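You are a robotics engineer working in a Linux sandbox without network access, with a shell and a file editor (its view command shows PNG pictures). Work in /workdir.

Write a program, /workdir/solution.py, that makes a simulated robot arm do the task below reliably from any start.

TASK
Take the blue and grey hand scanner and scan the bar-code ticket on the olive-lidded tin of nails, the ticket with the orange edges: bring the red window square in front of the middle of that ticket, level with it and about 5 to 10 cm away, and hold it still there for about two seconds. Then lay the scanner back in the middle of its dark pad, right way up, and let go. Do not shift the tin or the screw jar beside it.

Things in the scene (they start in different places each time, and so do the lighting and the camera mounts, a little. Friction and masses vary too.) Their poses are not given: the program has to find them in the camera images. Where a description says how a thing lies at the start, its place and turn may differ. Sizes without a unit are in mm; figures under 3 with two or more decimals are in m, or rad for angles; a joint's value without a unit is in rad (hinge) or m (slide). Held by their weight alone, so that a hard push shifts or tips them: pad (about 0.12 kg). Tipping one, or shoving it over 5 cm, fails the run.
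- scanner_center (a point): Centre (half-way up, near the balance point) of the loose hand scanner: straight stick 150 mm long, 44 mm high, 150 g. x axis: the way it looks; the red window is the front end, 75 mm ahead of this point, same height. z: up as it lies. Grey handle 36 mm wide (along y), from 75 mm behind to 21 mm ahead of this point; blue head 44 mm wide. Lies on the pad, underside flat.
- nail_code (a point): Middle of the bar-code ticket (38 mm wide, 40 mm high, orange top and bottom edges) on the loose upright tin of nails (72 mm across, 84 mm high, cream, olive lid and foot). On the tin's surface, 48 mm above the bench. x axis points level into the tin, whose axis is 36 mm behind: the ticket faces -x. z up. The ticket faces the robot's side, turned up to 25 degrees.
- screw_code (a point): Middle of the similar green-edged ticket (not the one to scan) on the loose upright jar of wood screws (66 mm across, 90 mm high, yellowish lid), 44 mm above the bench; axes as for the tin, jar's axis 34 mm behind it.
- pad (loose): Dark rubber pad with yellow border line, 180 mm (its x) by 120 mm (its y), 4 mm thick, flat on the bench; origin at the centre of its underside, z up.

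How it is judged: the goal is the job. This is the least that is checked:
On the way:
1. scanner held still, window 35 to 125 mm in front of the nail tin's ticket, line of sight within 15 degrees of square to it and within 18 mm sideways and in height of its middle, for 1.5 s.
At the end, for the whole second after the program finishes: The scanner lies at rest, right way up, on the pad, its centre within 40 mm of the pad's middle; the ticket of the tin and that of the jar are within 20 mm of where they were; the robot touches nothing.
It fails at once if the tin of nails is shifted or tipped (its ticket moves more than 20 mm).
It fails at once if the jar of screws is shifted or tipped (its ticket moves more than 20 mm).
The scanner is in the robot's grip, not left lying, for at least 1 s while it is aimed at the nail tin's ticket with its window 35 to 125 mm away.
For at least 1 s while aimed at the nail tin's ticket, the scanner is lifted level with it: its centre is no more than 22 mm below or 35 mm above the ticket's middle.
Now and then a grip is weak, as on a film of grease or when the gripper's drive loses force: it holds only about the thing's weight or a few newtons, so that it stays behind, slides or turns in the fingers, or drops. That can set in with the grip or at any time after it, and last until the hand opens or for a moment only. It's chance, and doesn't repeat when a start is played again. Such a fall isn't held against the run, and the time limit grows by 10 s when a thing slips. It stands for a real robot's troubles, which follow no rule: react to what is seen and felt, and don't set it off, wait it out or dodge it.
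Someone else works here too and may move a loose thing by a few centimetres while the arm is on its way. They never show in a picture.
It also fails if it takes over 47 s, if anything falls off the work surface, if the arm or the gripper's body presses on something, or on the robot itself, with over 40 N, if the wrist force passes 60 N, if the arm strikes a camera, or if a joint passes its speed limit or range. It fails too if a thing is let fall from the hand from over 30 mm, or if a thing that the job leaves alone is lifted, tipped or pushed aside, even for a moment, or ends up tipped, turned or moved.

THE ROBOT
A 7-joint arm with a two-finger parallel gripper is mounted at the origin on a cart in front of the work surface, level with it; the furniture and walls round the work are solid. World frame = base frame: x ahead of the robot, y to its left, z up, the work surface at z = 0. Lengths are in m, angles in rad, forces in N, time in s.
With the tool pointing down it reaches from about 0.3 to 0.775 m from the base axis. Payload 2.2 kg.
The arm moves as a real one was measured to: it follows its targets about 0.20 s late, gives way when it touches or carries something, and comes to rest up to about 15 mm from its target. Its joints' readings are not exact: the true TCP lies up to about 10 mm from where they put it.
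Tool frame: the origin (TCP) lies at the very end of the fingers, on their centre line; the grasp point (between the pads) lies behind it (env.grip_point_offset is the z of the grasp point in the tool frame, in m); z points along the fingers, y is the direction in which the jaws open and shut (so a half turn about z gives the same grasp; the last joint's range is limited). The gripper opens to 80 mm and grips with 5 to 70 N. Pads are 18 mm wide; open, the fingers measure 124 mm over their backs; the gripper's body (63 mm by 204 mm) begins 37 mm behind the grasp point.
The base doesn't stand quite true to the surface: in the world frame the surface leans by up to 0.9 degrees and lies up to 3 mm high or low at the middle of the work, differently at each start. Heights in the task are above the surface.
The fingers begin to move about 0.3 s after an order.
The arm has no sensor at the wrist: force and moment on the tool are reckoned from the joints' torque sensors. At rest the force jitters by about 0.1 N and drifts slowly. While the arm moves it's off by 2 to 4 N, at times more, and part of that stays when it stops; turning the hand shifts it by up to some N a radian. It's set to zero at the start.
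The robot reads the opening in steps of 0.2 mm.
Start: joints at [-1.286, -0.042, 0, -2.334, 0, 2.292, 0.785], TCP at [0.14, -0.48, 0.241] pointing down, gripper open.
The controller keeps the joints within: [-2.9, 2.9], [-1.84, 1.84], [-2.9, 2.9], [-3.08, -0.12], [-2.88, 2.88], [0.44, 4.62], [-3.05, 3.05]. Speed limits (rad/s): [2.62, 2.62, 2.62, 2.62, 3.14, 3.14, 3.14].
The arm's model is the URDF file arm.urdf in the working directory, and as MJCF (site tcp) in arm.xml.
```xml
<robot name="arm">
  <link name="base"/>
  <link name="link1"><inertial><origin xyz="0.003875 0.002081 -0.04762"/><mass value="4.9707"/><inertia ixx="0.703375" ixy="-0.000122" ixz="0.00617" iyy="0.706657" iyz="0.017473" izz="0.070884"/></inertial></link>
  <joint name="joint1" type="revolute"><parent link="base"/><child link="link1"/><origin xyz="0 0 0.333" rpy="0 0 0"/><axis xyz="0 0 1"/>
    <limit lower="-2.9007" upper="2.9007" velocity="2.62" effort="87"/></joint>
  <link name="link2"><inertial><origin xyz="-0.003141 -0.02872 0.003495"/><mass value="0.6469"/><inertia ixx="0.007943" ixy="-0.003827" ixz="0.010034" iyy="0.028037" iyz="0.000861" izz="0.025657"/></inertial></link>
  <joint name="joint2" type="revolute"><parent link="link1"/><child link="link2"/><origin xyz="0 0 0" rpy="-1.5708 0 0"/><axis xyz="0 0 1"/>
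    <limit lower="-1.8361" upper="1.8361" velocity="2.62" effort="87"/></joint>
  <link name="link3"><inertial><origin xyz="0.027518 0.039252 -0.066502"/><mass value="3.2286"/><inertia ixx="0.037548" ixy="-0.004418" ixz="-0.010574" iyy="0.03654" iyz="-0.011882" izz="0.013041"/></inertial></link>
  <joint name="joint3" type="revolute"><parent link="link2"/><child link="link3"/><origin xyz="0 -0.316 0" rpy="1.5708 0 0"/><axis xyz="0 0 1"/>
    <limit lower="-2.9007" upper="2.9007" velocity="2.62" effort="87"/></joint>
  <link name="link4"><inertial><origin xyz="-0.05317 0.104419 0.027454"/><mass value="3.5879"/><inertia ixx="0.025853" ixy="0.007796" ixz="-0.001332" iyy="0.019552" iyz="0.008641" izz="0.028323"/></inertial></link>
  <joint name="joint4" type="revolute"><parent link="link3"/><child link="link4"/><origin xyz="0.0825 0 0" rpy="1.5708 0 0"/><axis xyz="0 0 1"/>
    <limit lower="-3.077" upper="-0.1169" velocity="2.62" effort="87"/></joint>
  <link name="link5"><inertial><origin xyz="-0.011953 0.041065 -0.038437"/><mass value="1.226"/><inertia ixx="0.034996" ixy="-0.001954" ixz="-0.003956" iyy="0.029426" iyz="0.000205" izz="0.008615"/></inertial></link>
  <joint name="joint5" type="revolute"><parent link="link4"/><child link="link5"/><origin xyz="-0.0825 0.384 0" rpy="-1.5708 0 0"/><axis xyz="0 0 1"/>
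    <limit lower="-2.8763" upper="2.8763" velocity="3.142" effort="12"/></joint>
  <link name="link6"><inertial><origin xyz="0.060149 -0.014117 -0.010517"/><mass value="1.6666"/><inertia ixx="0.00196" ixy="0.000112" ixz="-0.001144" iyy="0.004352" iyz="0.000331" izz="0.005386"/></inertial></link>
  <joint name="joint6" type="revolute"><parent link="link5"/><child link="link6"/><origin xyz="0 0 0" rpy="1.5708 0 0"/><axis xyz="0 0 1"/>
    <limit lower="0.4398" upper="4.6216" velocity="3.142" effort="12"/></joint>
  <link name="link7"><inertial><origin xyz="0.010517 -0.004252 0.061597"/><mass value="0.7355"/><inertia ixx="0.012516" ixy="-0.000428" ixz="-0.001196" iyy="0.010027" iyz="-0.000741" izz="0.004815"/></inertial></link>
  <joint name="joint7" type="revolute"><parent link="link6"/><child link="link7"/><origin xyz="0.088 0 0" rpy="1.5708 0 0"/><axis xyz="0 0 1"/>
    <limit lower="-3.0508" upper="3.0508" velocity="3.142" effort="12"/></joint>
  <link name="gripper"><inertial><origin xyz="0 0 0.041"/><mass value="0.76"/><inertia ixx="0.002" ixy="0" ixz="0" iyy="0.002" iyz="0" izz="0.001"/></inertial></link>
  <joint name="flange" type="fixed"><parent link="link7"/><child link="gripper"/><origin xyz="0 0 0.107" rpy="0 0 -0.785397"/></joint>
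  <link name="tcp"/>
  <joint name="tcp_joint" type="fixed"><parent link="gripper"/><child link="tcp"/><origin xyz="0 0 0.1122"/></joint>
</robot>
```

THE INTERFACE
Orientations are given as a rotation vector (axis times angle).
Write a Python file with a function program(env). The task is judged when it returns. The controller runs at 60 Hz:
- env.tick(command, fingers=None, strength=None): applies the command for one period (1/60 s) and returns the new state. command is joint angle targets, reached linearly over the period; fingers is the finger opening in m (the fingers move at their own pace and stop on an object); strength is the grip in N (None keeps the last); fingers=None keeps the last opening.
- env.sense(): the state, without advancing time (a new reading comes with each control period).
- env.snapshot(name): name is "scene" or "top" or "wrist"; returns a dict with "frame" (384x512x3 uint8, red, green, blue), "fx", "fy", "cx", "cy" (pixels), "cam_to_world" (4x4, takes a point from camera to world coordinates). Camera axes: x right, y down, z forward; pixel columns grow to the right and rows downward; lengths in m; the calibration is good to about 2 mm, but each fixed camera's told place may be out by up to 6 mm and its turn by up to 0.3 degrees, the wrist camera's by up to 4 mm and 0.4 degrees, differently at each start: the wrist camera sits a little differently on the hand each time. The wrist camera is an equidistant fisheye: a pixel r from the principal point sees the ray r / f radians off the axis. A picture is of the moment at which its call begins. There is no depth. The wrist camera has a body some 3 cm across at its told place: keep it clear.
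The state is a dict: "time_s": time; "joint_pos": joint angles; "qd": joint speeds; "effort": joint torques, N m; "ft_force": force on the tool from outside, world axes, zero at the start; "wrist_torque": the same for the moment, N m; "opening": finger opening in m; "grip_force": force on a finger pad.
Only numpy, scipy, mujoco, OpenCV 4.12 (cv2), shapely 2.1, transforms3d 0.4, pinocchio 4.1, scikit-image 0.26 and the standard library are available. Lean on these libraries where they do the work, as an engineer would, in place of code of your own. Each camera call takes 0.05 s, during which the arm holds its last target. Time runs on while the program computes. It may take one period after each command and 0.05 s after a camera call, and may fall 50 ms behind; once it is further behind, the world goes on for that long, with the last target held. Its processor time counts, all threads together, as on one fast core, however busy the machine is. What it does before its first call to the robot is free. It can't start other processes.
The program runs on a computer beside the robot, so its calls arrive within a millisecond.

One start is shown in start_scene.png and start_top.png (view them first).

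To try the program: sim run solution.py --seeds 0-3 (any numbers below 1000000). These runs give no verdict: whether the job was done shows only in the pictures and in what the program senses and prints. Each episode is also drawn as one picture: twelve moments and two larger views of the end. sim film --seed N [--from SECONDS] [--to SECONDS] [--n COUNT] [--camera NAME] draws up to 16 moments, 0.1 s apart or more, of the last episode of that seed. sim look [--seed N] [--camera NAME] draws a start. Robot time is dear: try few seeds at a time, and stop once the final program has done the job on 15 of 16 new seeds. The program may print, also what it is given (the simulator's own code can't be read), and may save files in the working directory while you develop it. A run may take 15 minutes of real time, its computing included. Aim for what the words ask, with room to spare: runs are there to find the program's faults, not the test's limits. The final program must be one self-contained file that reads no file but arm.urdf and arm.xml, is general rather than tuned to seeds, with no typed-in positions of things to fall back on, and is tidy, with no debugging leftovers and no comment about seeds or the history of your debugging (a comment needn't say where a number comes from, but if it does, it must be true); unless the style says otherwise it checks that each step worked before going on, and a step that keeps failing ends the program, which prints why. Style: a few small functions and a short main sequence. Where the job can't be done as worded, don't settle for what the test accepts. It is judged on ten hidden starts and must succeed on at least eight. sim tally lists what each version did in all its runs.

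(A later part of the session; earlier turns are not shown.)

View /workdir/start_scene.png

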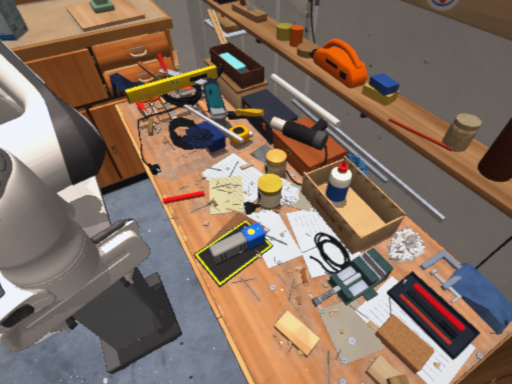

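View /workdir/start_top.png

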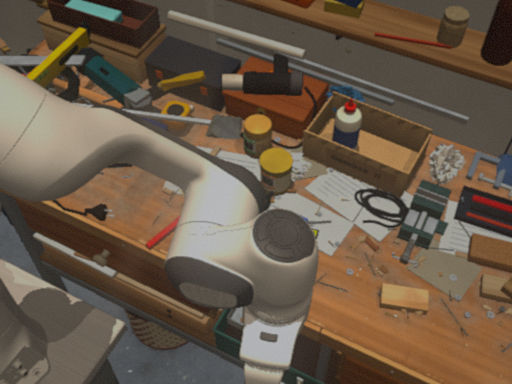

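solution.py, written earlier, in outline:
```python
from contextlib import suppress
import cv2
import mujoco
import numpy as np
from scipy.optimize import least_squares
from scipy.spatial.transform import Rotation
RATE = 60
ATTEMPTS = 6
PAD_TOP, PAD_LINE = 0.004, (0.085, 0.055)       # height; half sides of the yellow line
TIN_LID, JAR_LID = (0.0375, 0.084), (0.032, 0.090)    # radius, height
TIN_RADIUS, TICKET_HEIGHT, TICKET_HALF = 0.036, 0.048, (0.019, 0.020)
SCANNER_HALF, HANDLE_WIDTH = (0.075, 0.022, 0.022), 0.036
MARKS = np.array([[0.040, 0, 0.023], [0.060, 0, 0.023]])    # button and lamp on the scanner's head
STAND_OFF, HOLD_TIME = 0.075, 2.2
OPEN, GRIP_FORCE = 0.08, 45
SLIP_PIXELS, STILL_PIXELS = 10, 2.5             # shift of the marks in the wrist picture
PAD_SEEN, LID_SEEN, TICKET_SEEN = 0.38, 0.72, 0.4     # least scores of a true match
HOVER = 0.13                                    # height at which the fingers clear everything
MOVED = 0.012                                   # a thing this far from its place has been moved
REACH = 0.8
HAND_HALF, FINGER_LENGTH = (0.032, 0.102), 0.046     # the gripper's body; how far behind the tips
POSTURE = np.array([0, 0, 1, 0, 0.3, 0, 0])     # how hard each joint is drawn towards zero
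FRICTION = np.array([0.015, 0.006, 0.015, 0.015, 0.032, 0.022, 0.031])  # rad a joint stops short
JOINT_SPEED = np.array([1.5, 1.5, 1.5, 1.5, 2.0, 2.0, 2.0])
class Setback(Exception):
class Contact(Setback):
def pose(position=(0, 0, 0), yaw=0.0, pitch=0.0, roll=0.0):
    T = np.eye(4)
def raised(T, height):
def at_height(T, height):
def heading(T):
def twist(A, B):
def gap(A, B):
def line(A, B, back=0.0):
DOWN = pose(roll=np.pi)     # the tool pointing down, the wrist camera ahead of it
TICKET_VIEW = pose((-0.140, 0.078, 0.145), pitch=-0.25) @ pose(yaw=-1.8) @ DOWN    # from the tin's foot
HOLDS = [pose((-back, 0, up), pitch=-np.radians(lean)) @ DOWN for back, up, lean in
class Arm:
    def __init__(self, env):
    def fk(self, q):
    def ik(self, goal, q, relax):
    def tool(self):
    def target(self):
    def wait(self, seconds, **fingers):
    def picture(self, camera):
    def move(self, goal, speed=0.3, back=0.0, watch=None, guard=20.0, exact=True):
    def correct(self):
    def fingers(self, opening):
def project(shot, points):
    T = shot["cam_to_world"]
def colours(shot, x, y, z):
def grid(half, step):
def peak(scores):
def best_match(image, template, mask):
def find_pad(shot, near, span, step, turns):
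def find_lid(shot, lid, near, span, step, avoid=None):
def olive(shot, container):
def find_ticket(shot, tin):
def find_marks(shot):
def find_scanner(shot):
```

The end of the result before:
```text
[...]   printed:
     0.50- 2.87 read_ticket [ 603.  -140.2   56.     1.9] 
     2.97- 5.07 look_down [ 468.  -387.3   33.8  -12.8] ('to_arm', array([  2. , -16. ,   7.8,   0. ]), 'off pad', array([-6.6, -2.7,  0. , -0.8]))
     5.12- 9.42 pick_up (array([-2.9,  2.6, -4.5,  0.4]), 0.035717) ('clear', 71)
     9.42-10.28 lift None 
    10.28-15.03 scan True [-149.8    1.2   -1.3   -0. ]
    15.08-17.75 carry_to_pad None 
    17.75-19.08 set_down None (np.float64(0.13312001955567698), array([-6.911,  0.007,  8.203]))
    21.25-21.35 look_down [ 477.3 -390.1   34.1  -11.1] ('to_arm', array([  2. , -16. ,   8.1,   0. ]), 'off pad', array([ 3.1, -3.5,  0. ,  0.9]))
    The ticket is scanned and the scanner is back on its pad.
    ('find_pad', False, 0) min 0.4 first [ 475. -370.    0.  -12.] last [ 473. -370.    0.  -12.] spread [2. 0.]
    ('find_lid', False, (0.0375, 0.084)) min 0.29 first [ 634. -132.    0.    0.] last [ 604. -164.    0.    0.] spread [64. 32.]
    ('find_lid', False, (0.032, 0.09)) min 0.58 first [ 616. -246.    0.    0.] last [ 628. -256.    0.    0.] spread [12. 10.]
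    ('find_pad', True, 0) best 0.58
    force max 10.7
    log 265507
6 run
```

```bash
cd /workdir; cat > dev/v3.py <<'E'
import pickle,sys; sys.path.insert(0,'.')
from solution import *
ims=[]
for tag in ('270940','260485'):
    log,shots,ev,sc=pickle.load(open(f'data/r_{tag}.pkl','rb'))
    for k,v in sc.items():
        if k[1]: print(k,max(v,key=lambda x:x[1]))
    W=[s for s in shots if s[0]=='wrist']; ims.append(np.hstack([shots[0][2]['frame'],W[0][2]['frame'],shots[-1][2]['frame']]))
log,shots,ev,sc=pickle.load(open(f'data/r_252796.pkl','rb'))
W=[s for s in shots if s[0]=='wrist']; at=lambda t:min(W,key=lambda s:abs(s[1]['time_s']-t))[2]['frame']
ims.append(np.hstack([at(12.8),at(15.8),at(19.3)]))
cv2.imwrite('pics/m.png',np.vstack(ims)[...,::-1])
np.set_printoptions(precision=1,suppress=True,linewidth=160)
class E:
    def sense(s): return dict(joint_pos=np.zeros(7))
A=Arm(E())
for q,s in log[::4]:
    if 12.3<s['time_s']<13.7 or 18.5<s['time_s']<20.6: print(round(s['time_s'],2),A.fk(q)[:3,3]*1e3,A.fk(s['joint_pos'])[:3,3]*1e3,s['ft_force'],round(s['opening']*1e3,1),round(s['grip_force'],1))
E
python3 dev/v3.py; sim film --seed 102 --from 11.5 --to 21 --n 12
```

View /workdir/pics/m.png

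```text
('find_lid', True, (0.0375, 0.084)) (3.0, 0.63, array([640., -96.,   8.,   0.]))
('find_ticket', True, 0) (3.0, 0.78, array([606.3, -83.4,  56. , -20.5]))
('find_lid', True, (0.0375, 0.084)) (2.4, 0.97, array([ 648., -312.,  -18.,    0.]))
('find_ticket', True, 0) (2.7, 0.18, array([ 609.1, -314. ,   32. ,    4.9]))
12.31 [ 438.7 -239.    39.5] [ 459.  -278.7   25.1] [ 0.2  0.2 -1.6] 35.7 45.0
12.38 [ 434.7 -223.4   39.5] [ 455.6 -265.7   25.5] [-0.   0.  -0.8] 35.7 45.0
12.44 [ 430.8 -208.1   39.5] [ 451.8 -252.5   25.7] [ 1.4  1.8 -1.2] 35.7 45.0
12.56 [ 427.1 -193.2   39.6] [ 444.8 -227.3   25.8] [ 0.1 -0.1 -0.6] 35.7 45.0
12.62 [ 423.5 -178.9   39.6] [ 440.9 -212.6   25.9] [ 0.1  1.1 -2.2] 35.7 45.0
12.69 [ 420.1 -165.2   39.6] [ 437.5 -199.8   26.2] [-0.6  0.5 -1. ] 35.7 45.0
12.76 [ 417.  -152.3   39.6] [ 434.1 -188.    26.6] [ 0.2 -0.2 -1.1] 35.7 45.0
12.82 [ 414.1 -140.3   39.6] [ 430.6 -176.1   26.9] [-0.8 -0.4 -2.4] 35.7 45.0
12.99 [ 424.3 -153.9   29.8] [ 423.5 -151.6   30.1] [ 0.6  0.2 -1. ] 35.7 45.0
13.06 [ 424.3 -153.9   28.6] [ 420.8 -143.3   30.6] [-1.6  3.9 -2.1] 35.7 45.0
13.12 [ 425.3 -154.2   27.4] [ 421.  -141.5   30.1] [ 0.7  0.4 -1.4] 35.7 45.0
13.19 [ 428.1 -155.1   27.6] [ 421.  -143.2   29.6] [-0.3  1.3  2.7] 35.7 45.0
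13.26 [ 431.4 -156.    27.7] [ 421.5 -145.5   29.7] [-1.4  1.3  0.2] 35.7 45.0
13.32 [ 433.5 -156.5   27.1] [ 422.5 -147.9   29.7] [-0.2  1.9 -1.2] 35.7 45.0
13.39 [ 435.4 -156.9   26.2] [ 424.2 -150.    29.6] [ 0.2  0.6 -0.2] 35.7 45.0
13.46 [ 435.5 -156.7   24.2] [ 426.1 -151.5   29.6] [-0.4  1.   0.4] 35.7 45.0
13.53 [ 435.6 -156.4   22.2] [ 427.9 -152.5   29.5] [-1.3  1.3  4.4] 35.7 45.0
13.59 [ 428.9 -153.    29.6] [ 429.1 -153.1   29.6] [-2.7  2.   5.3] 35.7 45.0
13.66 [ 428.9 -153.    29.6] [ 429.7 -153.2   29.5] [-2.2  1.6  6.2] 35.7 45.0
18.52 [ 436.9 -177.    23.5] [ 430.  -173.9   37.6] [ 0.5 -0.1 -0.1] 80.0 0.0
18.59 [ 436.8 -177.    21.7] [ 429.8 -173.9   32.7] [ 0.6 -0.3  0.5] 80.0 0.0
18.66 [ 436.8 -177.    21.5] [ 429.9 -174.    28.7] [-0.6  0.1  0.6] 80.0 0.0
18.73 [ 436.8 -177.    21.5] [ 430.1 -174.1   25.6] [ 0.3  1.2 -0.8] 80.0 0.0
18.84 [ 436.8 -177.    21.5] [ 430.6 -174.3   22.7] [1.4 2.  0.2] 80.0 0.0
18.91 [ 432.2 -175.1   17.6] [ 431.  -174.5   22.2] [0.7 0.9 0.5] 80.0 0.0
18.98 [ 432.2 -175.1   17.6] [ 431.4 -174.6   22.2] [1.2 1.3 0.8] 80.0 0.0
19.04 [ 432.2 -175.1   17.6] [ 431.1 -174.5   21.7] [0.2 1.  1.1] 80.0 0.0
19.11 [ 432.2 -175.1   17.6] [ 430.5 -174.2   20.8] [1.1 0.3 0.9] 80.0 0.0
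19.18 [ 432.2 -175.1   17.6] [ 430.  -174.    19.9] [ 1.  -0.8  0.9] 80.0 0.0
19.24 [ 432.2 -175.1   17.6] [ 429.5 -173.9   19.2] [ 0.8 -0.7  0.2] 80.0 0.0
19.31 [ 429.2 -173.9   17.1] [ 429.3 -173.8   18.8] [ 1.2 -0.9  0.1] 80.0 0.0
19.38 [ 429.2 -173.9   17.1] [ 429.2 -173.8   18.6] [ 1.  -0.6 -0. ] 80.0 0.0
19.44 [ 429.2 -173.9   17.1] [ 429.1 -173.8   18.5] [ 1.2 -0.6  0.4] 80.0 0.0
19.51 [ 429.2 -173.9   17.1] [ 428.9 -173.7   18.3] [ 1.3 -0.8  0.2] 80.0 0.0
19.57 [ 429.2 -173.9   17.1] [ 428.8 -173.7   18.1] [ 1.1  0.  -0.2] 80.0 0.0
19.64 [ 429.2 -173.9   17.1] [ 428.7 -173.6   18. ] [1.4 0.  0.1] 80.0 0.0
19.71 [ 429.2 -173.9   17.1] [ 428.7 -173.6   17.9] [ 1.2 -0.3  0.3] 80.0 0.0
19.77 [ 429.2 -173.9   17.1] [ 428.7 -173.6   17.9] [ 1.  -0.  -0.1] 80.0 0.0
19.84 [ 429.2 -173.9   17.1] [ 428.7 -173.6   17.9] [ 1.  -0.2  0.2] 80.0 0.0
19.91 [ 429.2 -173.9   17.1] [ 428.7 -173.6   17.9] [ 1.  -0.3  0.1] 80.0 0.0
19.98 [ 429.2 -173.9   17.1] [ 428.7 -173.6   17.9] [ 0.9 -0.3  0.2] 80.0 0.0
20.04 [ 429.2 -173.9   17.1] [ 428.7 -173.6   17.9] [ 1.1 -0.2  0.2] 77.8 0.0
20.11 [ 429.2 -173.9   17.1] [ 428.7 -173.6   17.9] [ 1.2 -0.  -0.1] 72.4 0.2
20.18 [ 429.2 -173.9   17.1] [ 429.2 -172.1   17.8] [-3.9  6.1  6.1] 66.0 3.9
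20.24 [ 429.2 -173.9   17.1] [ 429.8 -168.8   17.7] [-3.8  7.7 10. ] 59.5 5.5
20.31 [ 429.2 -173.9   17.1] [ 430.3 -165.6   17.6] [-3.3  8.5  9.6] 52.7 5.2
20.38 [ 429.2 -173.9   17.1] [ 430.8 -162.5   17.6] [-4.5  6.7  7.1] 46.6 42.4
20.44 [ 429.2 -173.9   17.1] [ 430.7 -162.5   17.6] [-2.6  8.5  7.3] 46.4 40.1
20.51 [ 429.2 -173.9   17.1] [ 430.7 -162.4   17.6] [-2.9  7.7  7.2] 46.4 40.4
20.57 [ 429.2 -173.9   17.1] [ 430.7 -162.4   17.6] [-3.   7.6  7.4] 46.4 40.4
picture: /workdir/pics/part_0_102.png
```

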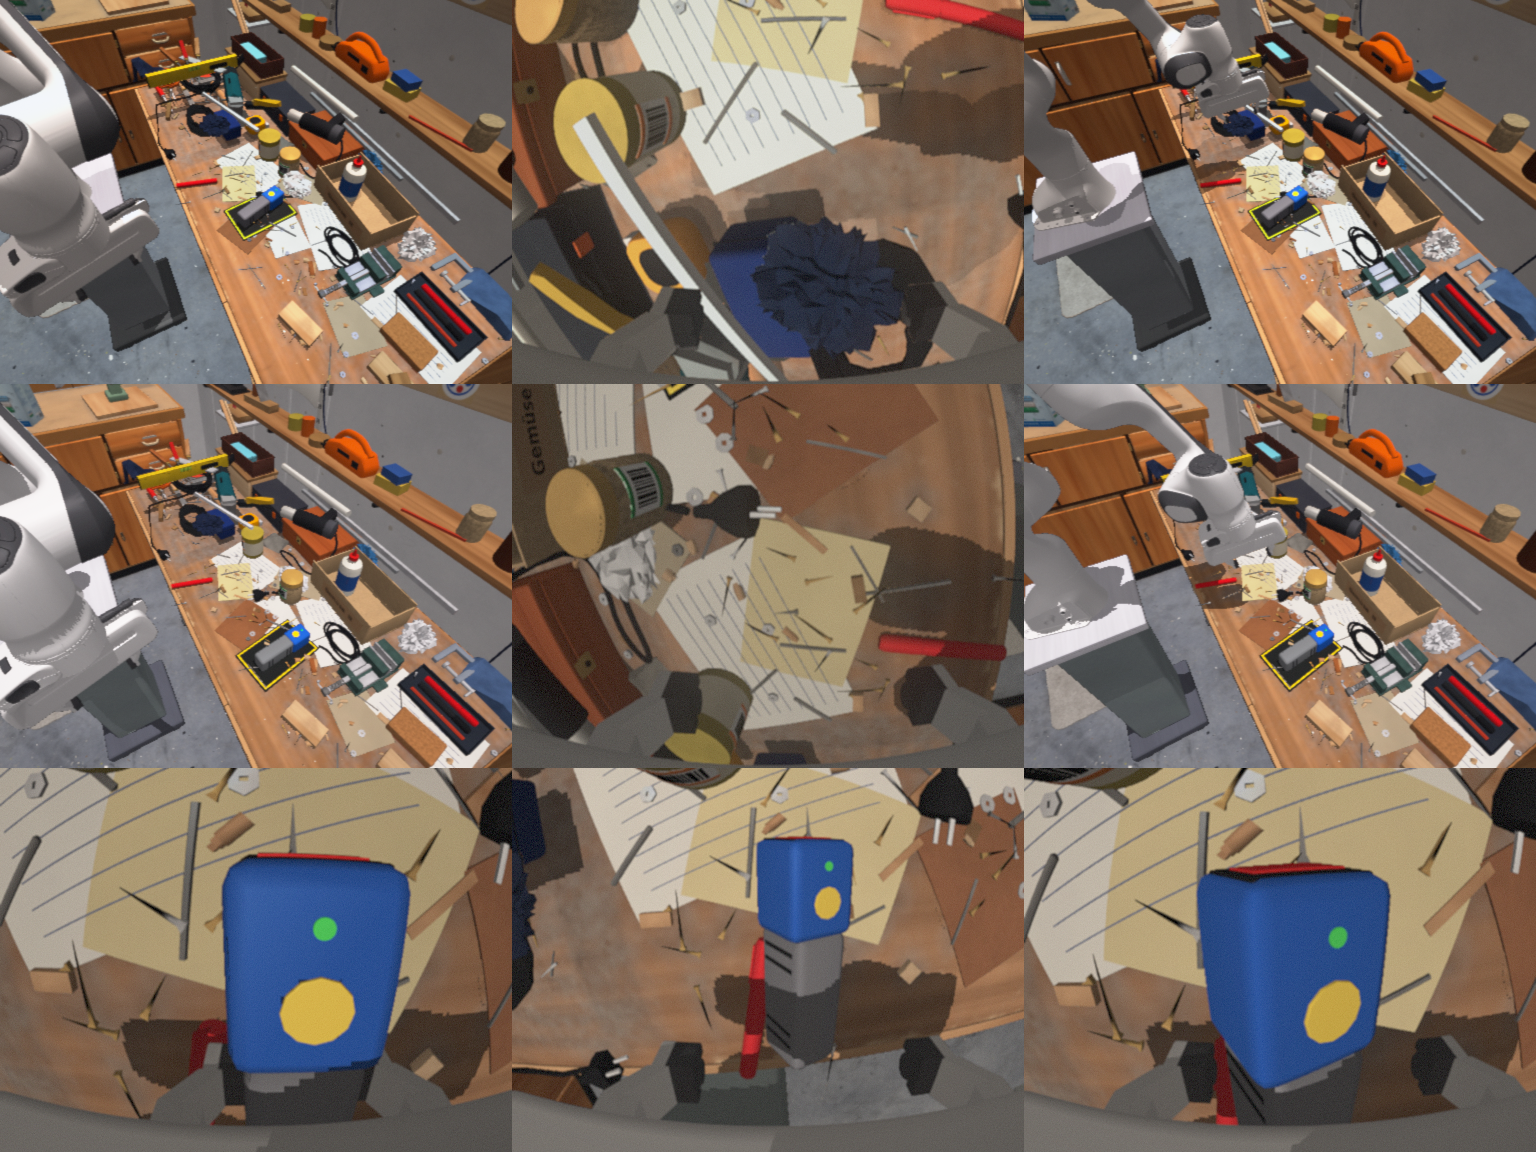

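```bash
cd /workdir; cat > dev/v4.py <<'E'
import pickle,sys,glob; sys.path.insert(0,'.')
from solution import *
np.set_printoptions(precision=1,suppress=True,linewidth=180)
class E:
    def sense(s): return dict(joint_pos=np.zeros(7))
A=Arm(E())
for tag in sys.argv[1:]:
  log,shots,ev,sc=pickle.load(open(f'data/r_{tag}.pkl','rb')); e=[e for e in ev if e[0]=='lift'][0]; print(tag)
  for q,s in log[::8]:
    if e[1]-.2<s['time_s']<e[2]+2.7: print(round(s['time_s'],2),A.fk(q)[:3,3]*1e3,A.fk(s['joint_pos'])[:3,3]*1e3,(q-s['joint_pos'])*1e3,s['qd']*100)
E
python3 dev/v4.py 252796 265507; sed -i 's/range(2,50)/range(2,170)/' dev/a3.py; python3 dev/a3.py
```

```text
252796
9.69 [ 499.3 -458.5   15.7] [ 495.5 -454.5   16.9] [  9.5  14.8 -10.7  24.6  13.4  -6.5  11.8] [ 0.  -0.   0.1 -0.1 -0.2  0.1  0.2]
9.82 [ 499.3 -458.5   15.7] [ 495.5 -454.5   16.9] [  9.5  14.8 -10.7  24.6  13.4  -6.5  11.8] [-0.   0.   0.   0.   0.1  0.  -0.1]
10.01 [ 497.2 -456.5   25.7] [ 495.5 -454.5   16.9] [ 10.  -11.7 -11.2   7.5  15.2 -20.7  10.7] [-0.  -0.  -0.   0.   0.  -0.1 -0. ]
10.14 [ 488.9 -448.4   24.8] [ 495.6 -454.5   17. ] [ 11.3 -26.  -12.3 -13.6  19.9 -48.4   7.9] [-0.   0.1 -0.1 -0.  -0.1 -4.7 -0. ]
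10.28 [ 486.7 -445.1   29.4] [ 493.7 -453.    17.2] [ 12.9 -39.9 -12.9 -27.3  25.1 -44.6   4.8] [  0.   -2.9   0.   -0.    0.  -14.8  -0. ]
10.41 [ 486.9 -444.9   34.4] [ 491.7 -451.2   18.6] [ 13.1 -45.6 -13.1 -30.5  28.4 -32.7   2.8] [  0.2  -4.   -0.   -0.1   0.3 -11.8   0.1]
10.54 [ 486.9 -444.8   35.1] [ 491.4 -450.6   21.8] [ 12.7 -40.7 -13.2 -31.   27.5 -22.1   2.5] [ 0.4 -5.   0.  -0.   1.1 -6.2 -0. ]
10.68 [ 486.9 -444.8   35.1] [ 491.8 -450.6   25. ] [ 12.3 -35.  -13.2 -30.5  26.5 -16.5   2.5] [ 0.2 -3.2  0.  -0.9  0.3 -2.2  0. ]
10.91 [ 488.6 -444.5   36.1] [ 491.5 -450.3   25.7] [ 14.7 -37.2 -13.9 -37.2  28.9   1.8  21.3] [-0.  -0.1  0.  -0.7  0.5 -0.1  0. ]
11.04 [ 491.9 -441.1   38.9] [ 491.6 -449.6   25.8] [ 23.  -52.6 -16.5 -67.   35.5  48.   36.5] [ 1.2 -2.2 -0.  -2.3  3.5  1.8 13.2]
11.22 [ 488.7 -427.9   38.9] [ 494.9 -445.7   28.2] [ 31.5 -67.8 -20.3 -98.8  37.1  48.   40.3] [  6.1  -9.4  -0.8 -16.5   5.2  11.3  12.3]
11.36 [ 483.8 -410.1   39. ] [ 495.  -437.5   28.5] [  42.7  -87.8  -23.6 -137.2   33.5   63.2   59.4] [  9.9 -14.3  -2.5 -29.2   5.5  16.9  20.4]
11.54 [ 477.8 -387.9   39.1] [ 491.6 -417.1   26.8] [  45.3  -94.9  -24.  -144.    30.9   62.1   61.4] [ 17.4 -22.1  -3.8 -46.5   2.8  23.5  30. ]
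11.68 [ 470.9 -362.1   39.2] [ 488.4 -399.5   26.1] [  56.7 -110.7  -25.7 -171.8   32.1   75.6   84.9] [ 17.7 -23.3  -4.2 -46.5   4.   24.   33.6]
11.86 [ 463.3 -333.4   39.3] [ 481.4 -369.3   25.3] [  57.6 -107.3  -24.8 -160.8   30.    67.9   81.5] [ 26.1 -30.5  -4.5 -62.    3.8  31.4  48.8]
11.99 [ 455.2 -302.7   39.3] [ 475.7 -344.2   25.2] [  68.7 -114.6  -25.8 -173.8   30.2   75.7  104.8] [ 25.  -27.6  -4.5 -53.3   3.4  25.5  44. ]
12.12 [ 447.  -270.9   39.4] [ 469.2 -319.2   25.4] [  83.3 -120.1  -26.4 -183.7   29.1   80.3  126.1] [ 29.8 -30.1  -4.5 -60.3   2.5  30.2  56.3]
12.31 [ 438.7 -239.    39.5] [ 459.  -278.7   25.1] [  76.5 -105.8  -24.9 -153.    27.2   66.   114.7] [ 31.9 -27.   -3.9 -51.9   2.3  23.9  50.9]
12.44 [ 430.8 -208.1   39.5] [ 451.8 -252.5   25.7] [  90.1 -106.7  -25.1 -155.5   24.6   67.9  135.2] [ 33.9 -26.6  -4.4 -52.2   0.4  25.5  62.3]
12.62 [ 423.5 -178.9   39.6] [ 440.9 -212.6   25.9] [  77.6  -90.4  -23.3 -121.5   19.3   51.8  111.7] [ 37.2 -23.3  -2.9 -45.2   0.3  20.3  54.1]
12.76 [ 417.  -152.3   39.6] [ 434.1 -188.    26.6] [  86.3  -87.6  -23.6 -117.8   10.5   51.4  128.4] [ 34.1 -20.2  -3.8 -38.8   0.   18.3  58. ]
12.99 [ 424.3 -153.9   29.8] [ 423.5 -151.6   30.1] [-4.6  3.4  0.3  4.8  0.  -0.5 -6.8] [ 26.6 -18.8  -0.5 -28.   -0.7   3.8  40. ]
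13.12 [ 425.3 -154.2   27.4] [ 421.  -141.5   30.1] [-23.4  20.7   0.1  22.7   0.5   6.8 -25. ] [-1.7  3.  -1.   2.6  0.7 -0.9  0.4]
13.26 [ 431.4 -156.    27.7] [ 421.5 -145.5   29.7] [-19.1  24.2   4.1  24.9   1.7  27.4 -23.6] [-6.8  2.5 -0.   4.9  0.   0.1 -2.9]
13.39 [ 435.4 -156.9   26.2] [ 424.2 -150.    29.6] [-16.4  29.    9.4  27.5   3.3  28.4 -20.7] [-3.9  5.5  0.   6.2 -0.1  7.5 -2.2]
265507
9.35 [ 474.3 -390.4   26.6] [ 469.9 -386.9   27.7] [ 12.4  13.  -12.2  19.5  24.5  -1.6   5.8] [ 0.  -0.1  0.   0.1  0.1 -0.1  0. ]
9.53 [ 473.6 -390.3   36.5] [ 470.  -386.9   27.8] [ 11.7 -10.7 -12.2   9.9  25.5 -14.8   5.2] [-0.   0.1  0.1  0.2  0.1 -0.1  0.1]
9.67 [ 465.2 -383.1   36.6] [ 470.  -387.4   28. ] [ 11.8 -25.2 -11.9  -7.2  28.3 -47.4   3.2] [-0.1 -0.1 -0.7  0.   0.6 -1.3 -0. ]
9.8 [ 459.9 -378.6   39.5] [ 468.4 -386.3   28. ] [ 11.9 -41.1 -11.7 -25.5  30.2 -48.8   0.8] [ -0.   -2.9  -0.1  -0.    1.8 -12.    0. ]
9.93 [ 459.9 -378.6   45. ] [ 466.2 -384.6   29.4] [ 12.1 -48.1 -11.9 -28.5  28.7 -38.1  -0.8] [  0.1  -4.5   0.   -0.1   1.4 -15.7  -0.1]
10.07 [ 459.9 -378.6   46.1] [ 465.  -383.6   32. ] [ 12.1 -43.9 -11.8 -28.8  27.8 -24.5  -1.1] [-0.  -5.4 -0.1 -0.4  0.5 -7.6 -0. ]
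10.2 [ 459.9 -378.6   46.1] [ 464.9 -383.6   34.8] [ 12.1 -37.6 -11.8 -27.8  27.4 -17.9  -1.1] [-0.1 -3.7  0.1 -1.1  0.2 -2.7 -0. ]
10.43 [ 462.3 -376.5   46.9] [ 464.5 -383.2   35.9] [ 14.5 -38.1  -9.1 -32.5  24.6  -2.7   2.3] [-0.   0.  -0.  -0.7  0.   0.  -0. ]
10.57 [ 470.7 -365.9   49.9] [ 464.6 -382.4   35.9] [ 23.9 -53.1   2.8 -61.3  12.7  45.8  17.7] [ 3.  -2.  -0.  -1.9  0.1 -0.1 -0. ]
10.75 [ 474.8 -339.4   50.1] [ 471.7 -372.3   38.2] [ 28.7 -67.7  17.1 -92.2  -7.2  46.3  36.8] [ 12.  -10.    7.2 -17.9   0.   12.7   7.8]
10.88 [ 473.9 -312.2   50.2] [ 477.9 -353.8   38.6] [  38.4  -85.6   15.2 -126.3  -32.9   59.9   38.9] [ 15.2 -13.5  11.2 -27.8   0.   16.    4. ]
11.07 [ 471.3 -281.8   50.2] [ 482.4 -317.1   37.4] [  35.8  -89.3    6.4 -126.4  -49.8   56.2   45.6] [ 24.8 -21.1   6.6 -44.7 -14.1  23.5   9.7]
11.2 [ 468.7 -248.7   50.3] [ 481.5 -290.8   36.9] [  46.3  -97.4    7.5 -139.   -43.6   62.8   52.1] [ 21.7 -20.6   3.9 -40.1  -8.4  20.4   9.1]
11.33 [ 466.1 -215.6   50.3] [ 479.1 -264.2   36.8] [  60.6  -99.8    7.6 -141.9  -41.3   63.7   62.6] [ 26.4 -23.    5.8 -45.6  -6.5  23.3  12.7]
11.52 [ 463.7 -185.1   50.4] [ 475.6 -222.3   37. ] [  51.6  -85.1    3.9 -112.6  -39.3   50.6   59.3] [ 28.5 -19.8   3.4 -36.3  -3.7  16.8  15.1]
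11.65 [ 461.6 -159.2   50.4] [ 472.8 -196.3   37.7] [  55.5  -79.5    3.8 -103.6  -39.1   47.4   63.5] [ 28.6 -18.1   3.7 -34.   -5.   16.6  15.7]
11.83 [ 460.  -140.1   50.4] [ 468.7 -161.7   38.4] [ 34.7 -62.9   0.6 -73.1 -36.5  33.7  52.1] [ 25.2 -13.5   2.1 -23.7  -2.   10.3  14.7]
11.97 [ 459.1 -128.9   50.4] [ 466.2 -144.9   39.2] [ 25.9 -54.5   0.5 -60.  -35.5  28.9  48.1] [ 17.8 -10.    1.2 -17.2  -2.9   7.6   9.9]
12.15 [ 458.8 -126.4   50.4] [ 463.3 -130.1   40. ] [  4.8 -41.8  -0.6 -38.7 -32.4  19.8  36.4] [ 9.  -5.5  0.2 -8.7 -0.9  3.3  4.9]
12.28 [ 458.8 -126.4   50.4] [ 462.1 -126.8   40.6] [ -1.  -36.6  -0.6 -31.4 -31.7  17.4  33.5] [ 0.2 -2.4  0.  -2.9 -0.4  0.7 -0. ]
12.42 [ 452.6 -141.8   59.4] [ 461.3 -128.5   41.8] [-16.8 -62.8 -13.2 -44.8 -31.3  12.3  31.7] [-1.2 -8.5 -9.3 -4.1 -0.2  0.   6.7]
12.55 [ 452.6 -141.8   59.4] [ 459.  -137.3   46.4] [-10.6 -48.8  -2.4 -38.2 -31.3  12.3  30.2] [ -6.4 -10.4  -4.6  -5.    0.1   0.   -0. ]
12.68 [ 452.6 -141.8   59.4] [ 457.5 -141.5   49.6] [ -4.6 -38.5   0.1 -32.5 -31.3  12.3  30.2] [-1.8 -5.  -0.1 -3.3 -0.  -0.1 -0.1]
12.92 [ 452.6 -141.8   59.4] [ 456.3 -141.3   50.3] [ -4.3 -34.4   0.2 -28.3 -31.3  12.3  30.2] [-0.  -0.  -0.1 -0.7 -0.   0.   0.1]
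```

```bash
cd /workdir; cat > dev/a6.py <<'E'
import pickle,sys,time,glob; sys.path.insert(0,'.')
from solution import *
np.set_printoptions(precision=2,suppress=True,linewidth=160)
L=pickle.load(open('data/looks.pkl','rb')); R=[]; ims=[]
for s in L:
    ahead=pose((.4,0,0)); a,pad=find_pad(s,ahead,REACH,0.005,np.arange(-90,90,6))
    class A:
        def picture(self,c): return s
    try: B=Bench(A()); tin,jar=B.tin,B.jar
    except Setback as e: print(s['seed'],e); continue
    b,_=find_lid(s,TIN_LID,tin,.01,.002,jar); c,_=find_lid(s,JAR_LID,jar,.01,.002,tin)
    x,y=grid(.018,.003); col=lambda T,z:np.array([np.median(v) for v in colours(s,T[0,3]+x,T[1,3]+y,z)])
    ct,cj=col(tin,.084),col(jar,.09); r,g,bb=colours(s,*[u+v for u,v in zip(grid(.04,.003),(.63,-.02))],.084); m=(np.minimum(r,g)-bb)>110
    R.append([s['seed'],a,b,c,*pad[:2,3],*tin[:2,3],*jar[:2,3],olive(s,tin),olive(s,jar),ct[2]/ct[0],cj[2]/cj[0],np.median(bb[m]/r[m]) if m.any() else 0])
    if min(b,c)<.88 or a<.48: print(np.array(R[-1])); ims.append(cv2.resize(s['frame'][110:300,180:370],None,fx=2,fy=2))
R=np.array(R); print(len(R)); print(R.min(0)); print(R.max(0)); print((R[:,10]-R[:,11]).min())
ims+=[ims[0]*0]*(-len(ims)%4); cv2.imwrite('pics/m.png',np.vstack([np.hstack(ims[i:i+4]) for i in range(0,min(len(ims),16),4)])[...,::-1])
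E
python3 dev/a6.py
```

```text
[10.    0.47  0.95  0.94  0.45 -0.33  0.63 -0.15  0.6  -0.37  0.74  0.61  0.35  0.42  0.14]
[19.    0.73  0.95  0.83  0.43 -0.42  0.62 -0.28  0.63 -0.1   0.78  0.63  0.31  0.39  0.02]
[20.    0.67  0.89  0.83  0.47 -0.38  0.62 -0.31  0.64 -0.15  0.79  0.62  0.33  0.4   0.04]
[41.    0.72  0.81  0.93  0.44 -0.36  0.62 -0.09  0.62 -0.3   0.73  0.6   0.38  0.42  0.1 ]
[48.    0.76  0.86  0.95  0.44 -0.43  0.62 -0.09  0.63 -0.32  0.77  0.66  0.29  0.38  0.04]
[53.    0.7   0.94  0.86  0.46 -0.46  0.62 -0.26  0.62 -0.1   0.76  0.63  0.31  0.4   0.03]
[65.    0.59  0.93  0.87  0.49 -0.45  0.64 -0.32  0.58 -0.18  0.77  0.59  0.39  0.44  0.11]
[71.    0.64  0.84  0.93  0.42 -0.41  0.62 -0.09  0.61 -0.32  0.74  0.62  0.29  0.38  0.03]
[74.    0.59  0.92  0.87  0.45 -0.41  0.63 -0.32  0.63 -0.13  0.76  0.6   0.3   0.38  0.01]
[76.    0.6   0.94  0.84  0.48 -0.36  0.65 -0.13  0.55 -0.23  0.79  0.61  0.37  0.45  0.1 ]
[86.    0.51  0.87  0.85  0.48 -0.37  0.6  -0.12  0.62 -0.25  0.74  0.58  0.35  0.41  0.07]
[89.    0.69  0.95  0.87  0.47 -0.41  0.62 -0.32  0.61 -0.1   0.8   0.65  0.32  0.42  0.04]
[104.     0.7    0.76   0.75   0.48  -0.45   0.6   -0.31   0.84  -0.09   0.62   0.31   0.4    0.25   0.03]
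[106.     0.74   0.84   0.92   0.46  -0.39   0.61  -0.36   0.66  -0.17   0.76   0.65   0.33   0.41   0.04]
[111.     0.79   0.74   0.9    0.49  -0.4    0.62  -0.12   0.63  -0.31   0.74   0.58   0.3    0.36   0.05]
[116.     0.8    0.8    0.92   0.49  -0.38   0.61  -0.09   0.62  -0.28   0.8    0.69   0.31   0.4    0.05]
[117.     0.46   0.92   0.87   0.49  -0.42   0.65  -0.22   0.63  -0.33   0.75   0.58   0.37   0.43   0.12]
126 the pad, the tin and the jar are not all in sight
[151.     0.67   0.91   0.79   0.44  -0.46   0.59  -0.35   0.65  -0.2    0.78   0.6    0.41   0.44   0.14]
[154.     0.67   0.82   0.74   0.46  -0.36   0.61  -0.33   0.84  -0.09   0.57   0.28   0.47   0.35   0.1 ]
[169.     0.69   0.79   0.74   0.46  -0.32   0.62  -0.35   0.84  -0.09   0.69   0.3    0.44   0.29   0.15]
167
[ 2.    0.46  0.74  0.74  0.41 -0.46  0.56 -0.39  0.54 -0.47  0.57  0.28  0.28  0.25  0.  ]
[169.     0.86   0.97   0.96   0.54  -0.3    0.66  -0.09   0.84  -0.09   0.87   0.81   0.47   0.47   0.17]
0.058959126472473145
```

View /workdir/pics/m.png

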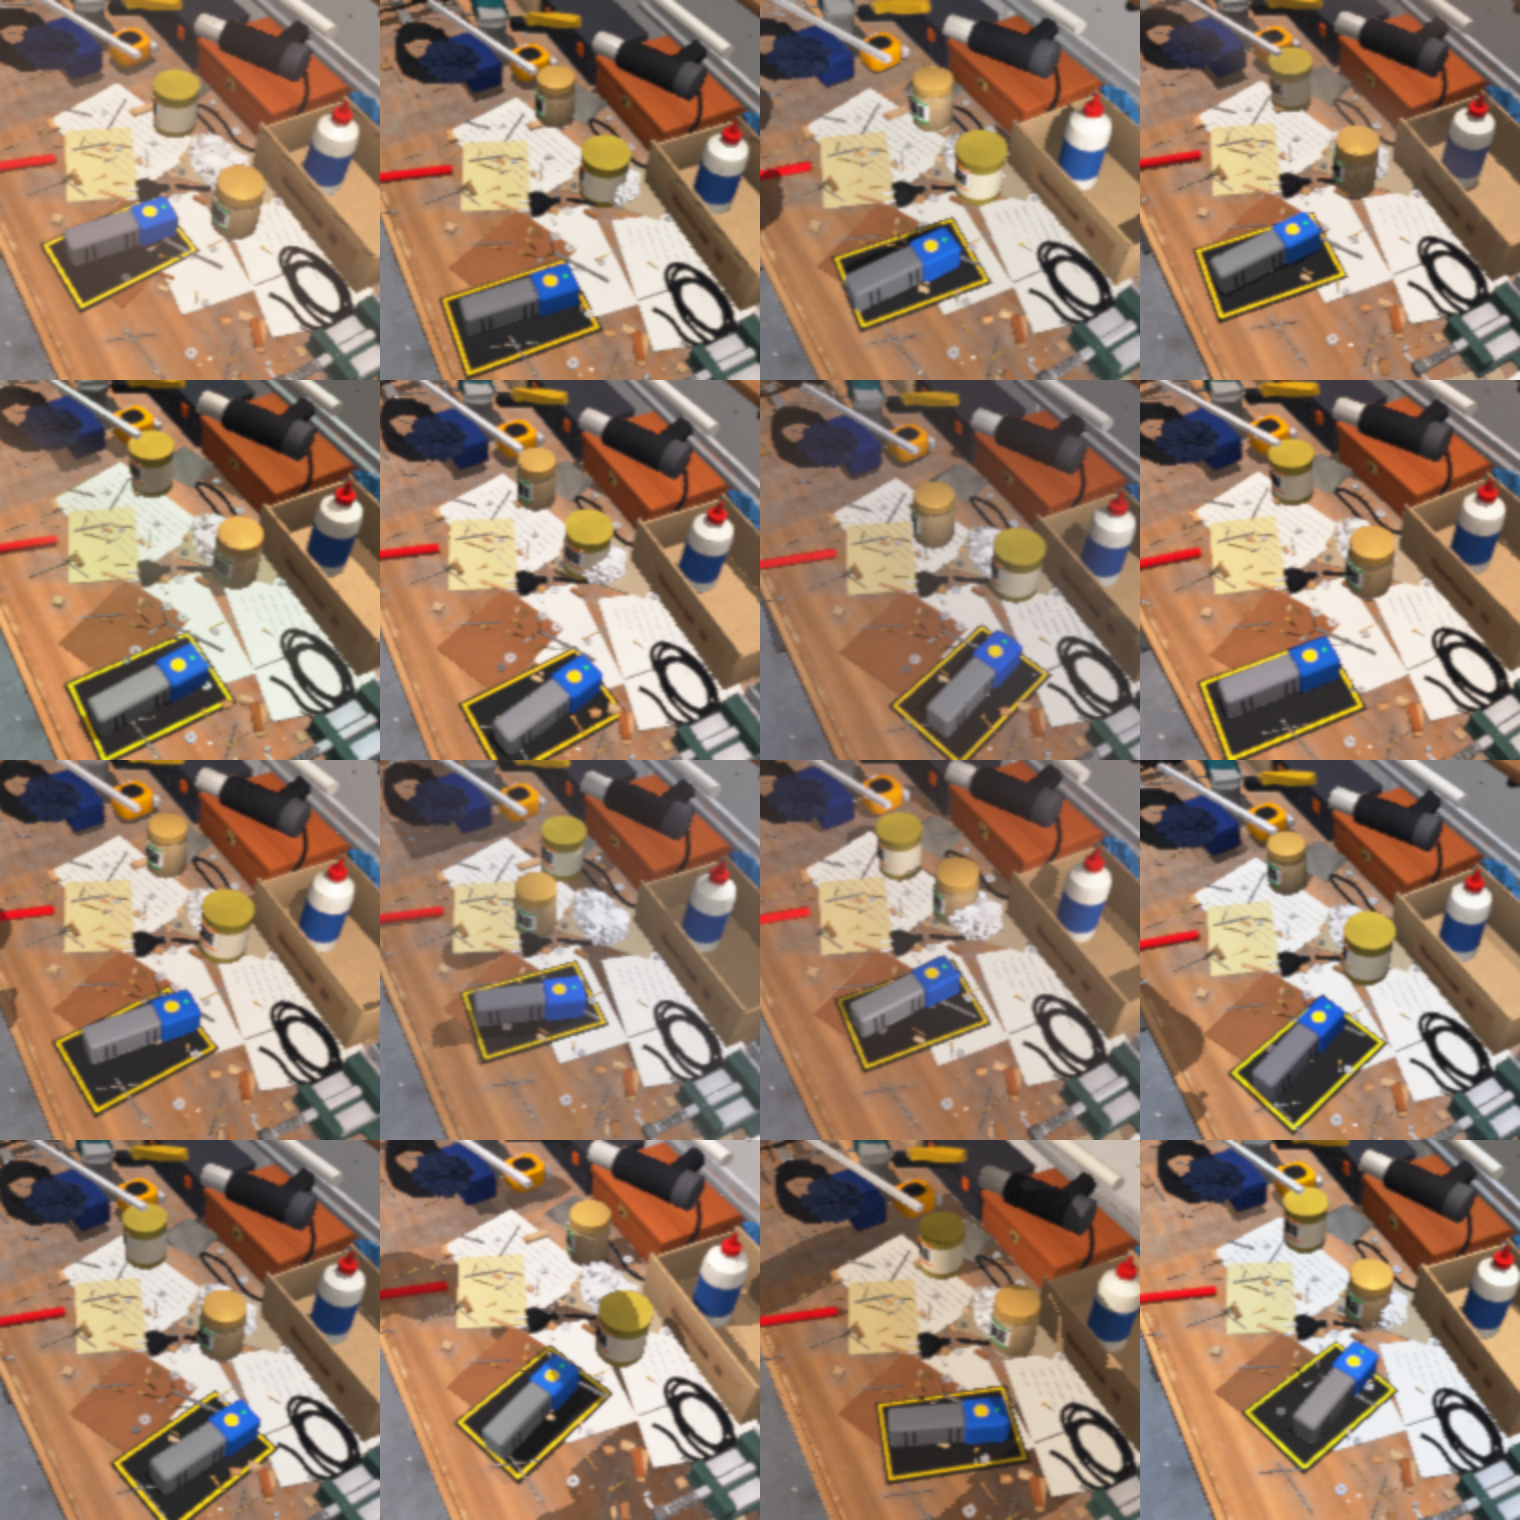

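```bash
cd /workdir; cat > dev/a7.py <<'E'
import pickle,sys,time,glob; sys.path.insert(0,'.')
from solution import *
np.set_printoptions(precision=2,suppress=True,linewidth=160)
L={s['seed']:s for s in pickle.load(open('data/looks.pkl','rb'))}
x,y=grid(.2,.002); rows=[]
for sd in (104,126,154,169,111,106,151,76):
    s=L[sd]; r,g,b=colours(s,.66+x[30:170],-.21+y[30:170],.084); S=r+g+b+40; k=np.clip((b/(r+1)-.15)/.08,0,1)
    f1=(np.minimum(r,g)-b)*k*1.8; f2=(np.minimum(r,g)-b)/S*k*1100; f3=((g-b)-.4*(r-b))/S*k*2800; f4=np.clip(((g-b)-.4*(r-b))/S/.06,0,1)*np.clip((np.minimum(r,g)-b)/S/.08-.8,0,1)*k*255
    rows.append(np.hstack([np.dstack([b,g,r])]+[np.dstack([f]*3) for f in (f1,f2,f3,f4)]))
cv2.imwrite('pics/m.png',cv2.resize(np.clip(np.vstack(rows),0,255).astype(np.uint8),None,fx=1.4,fy=1.4))
E
python3 dev/a7.py
```

View /workdir/pics/m.png

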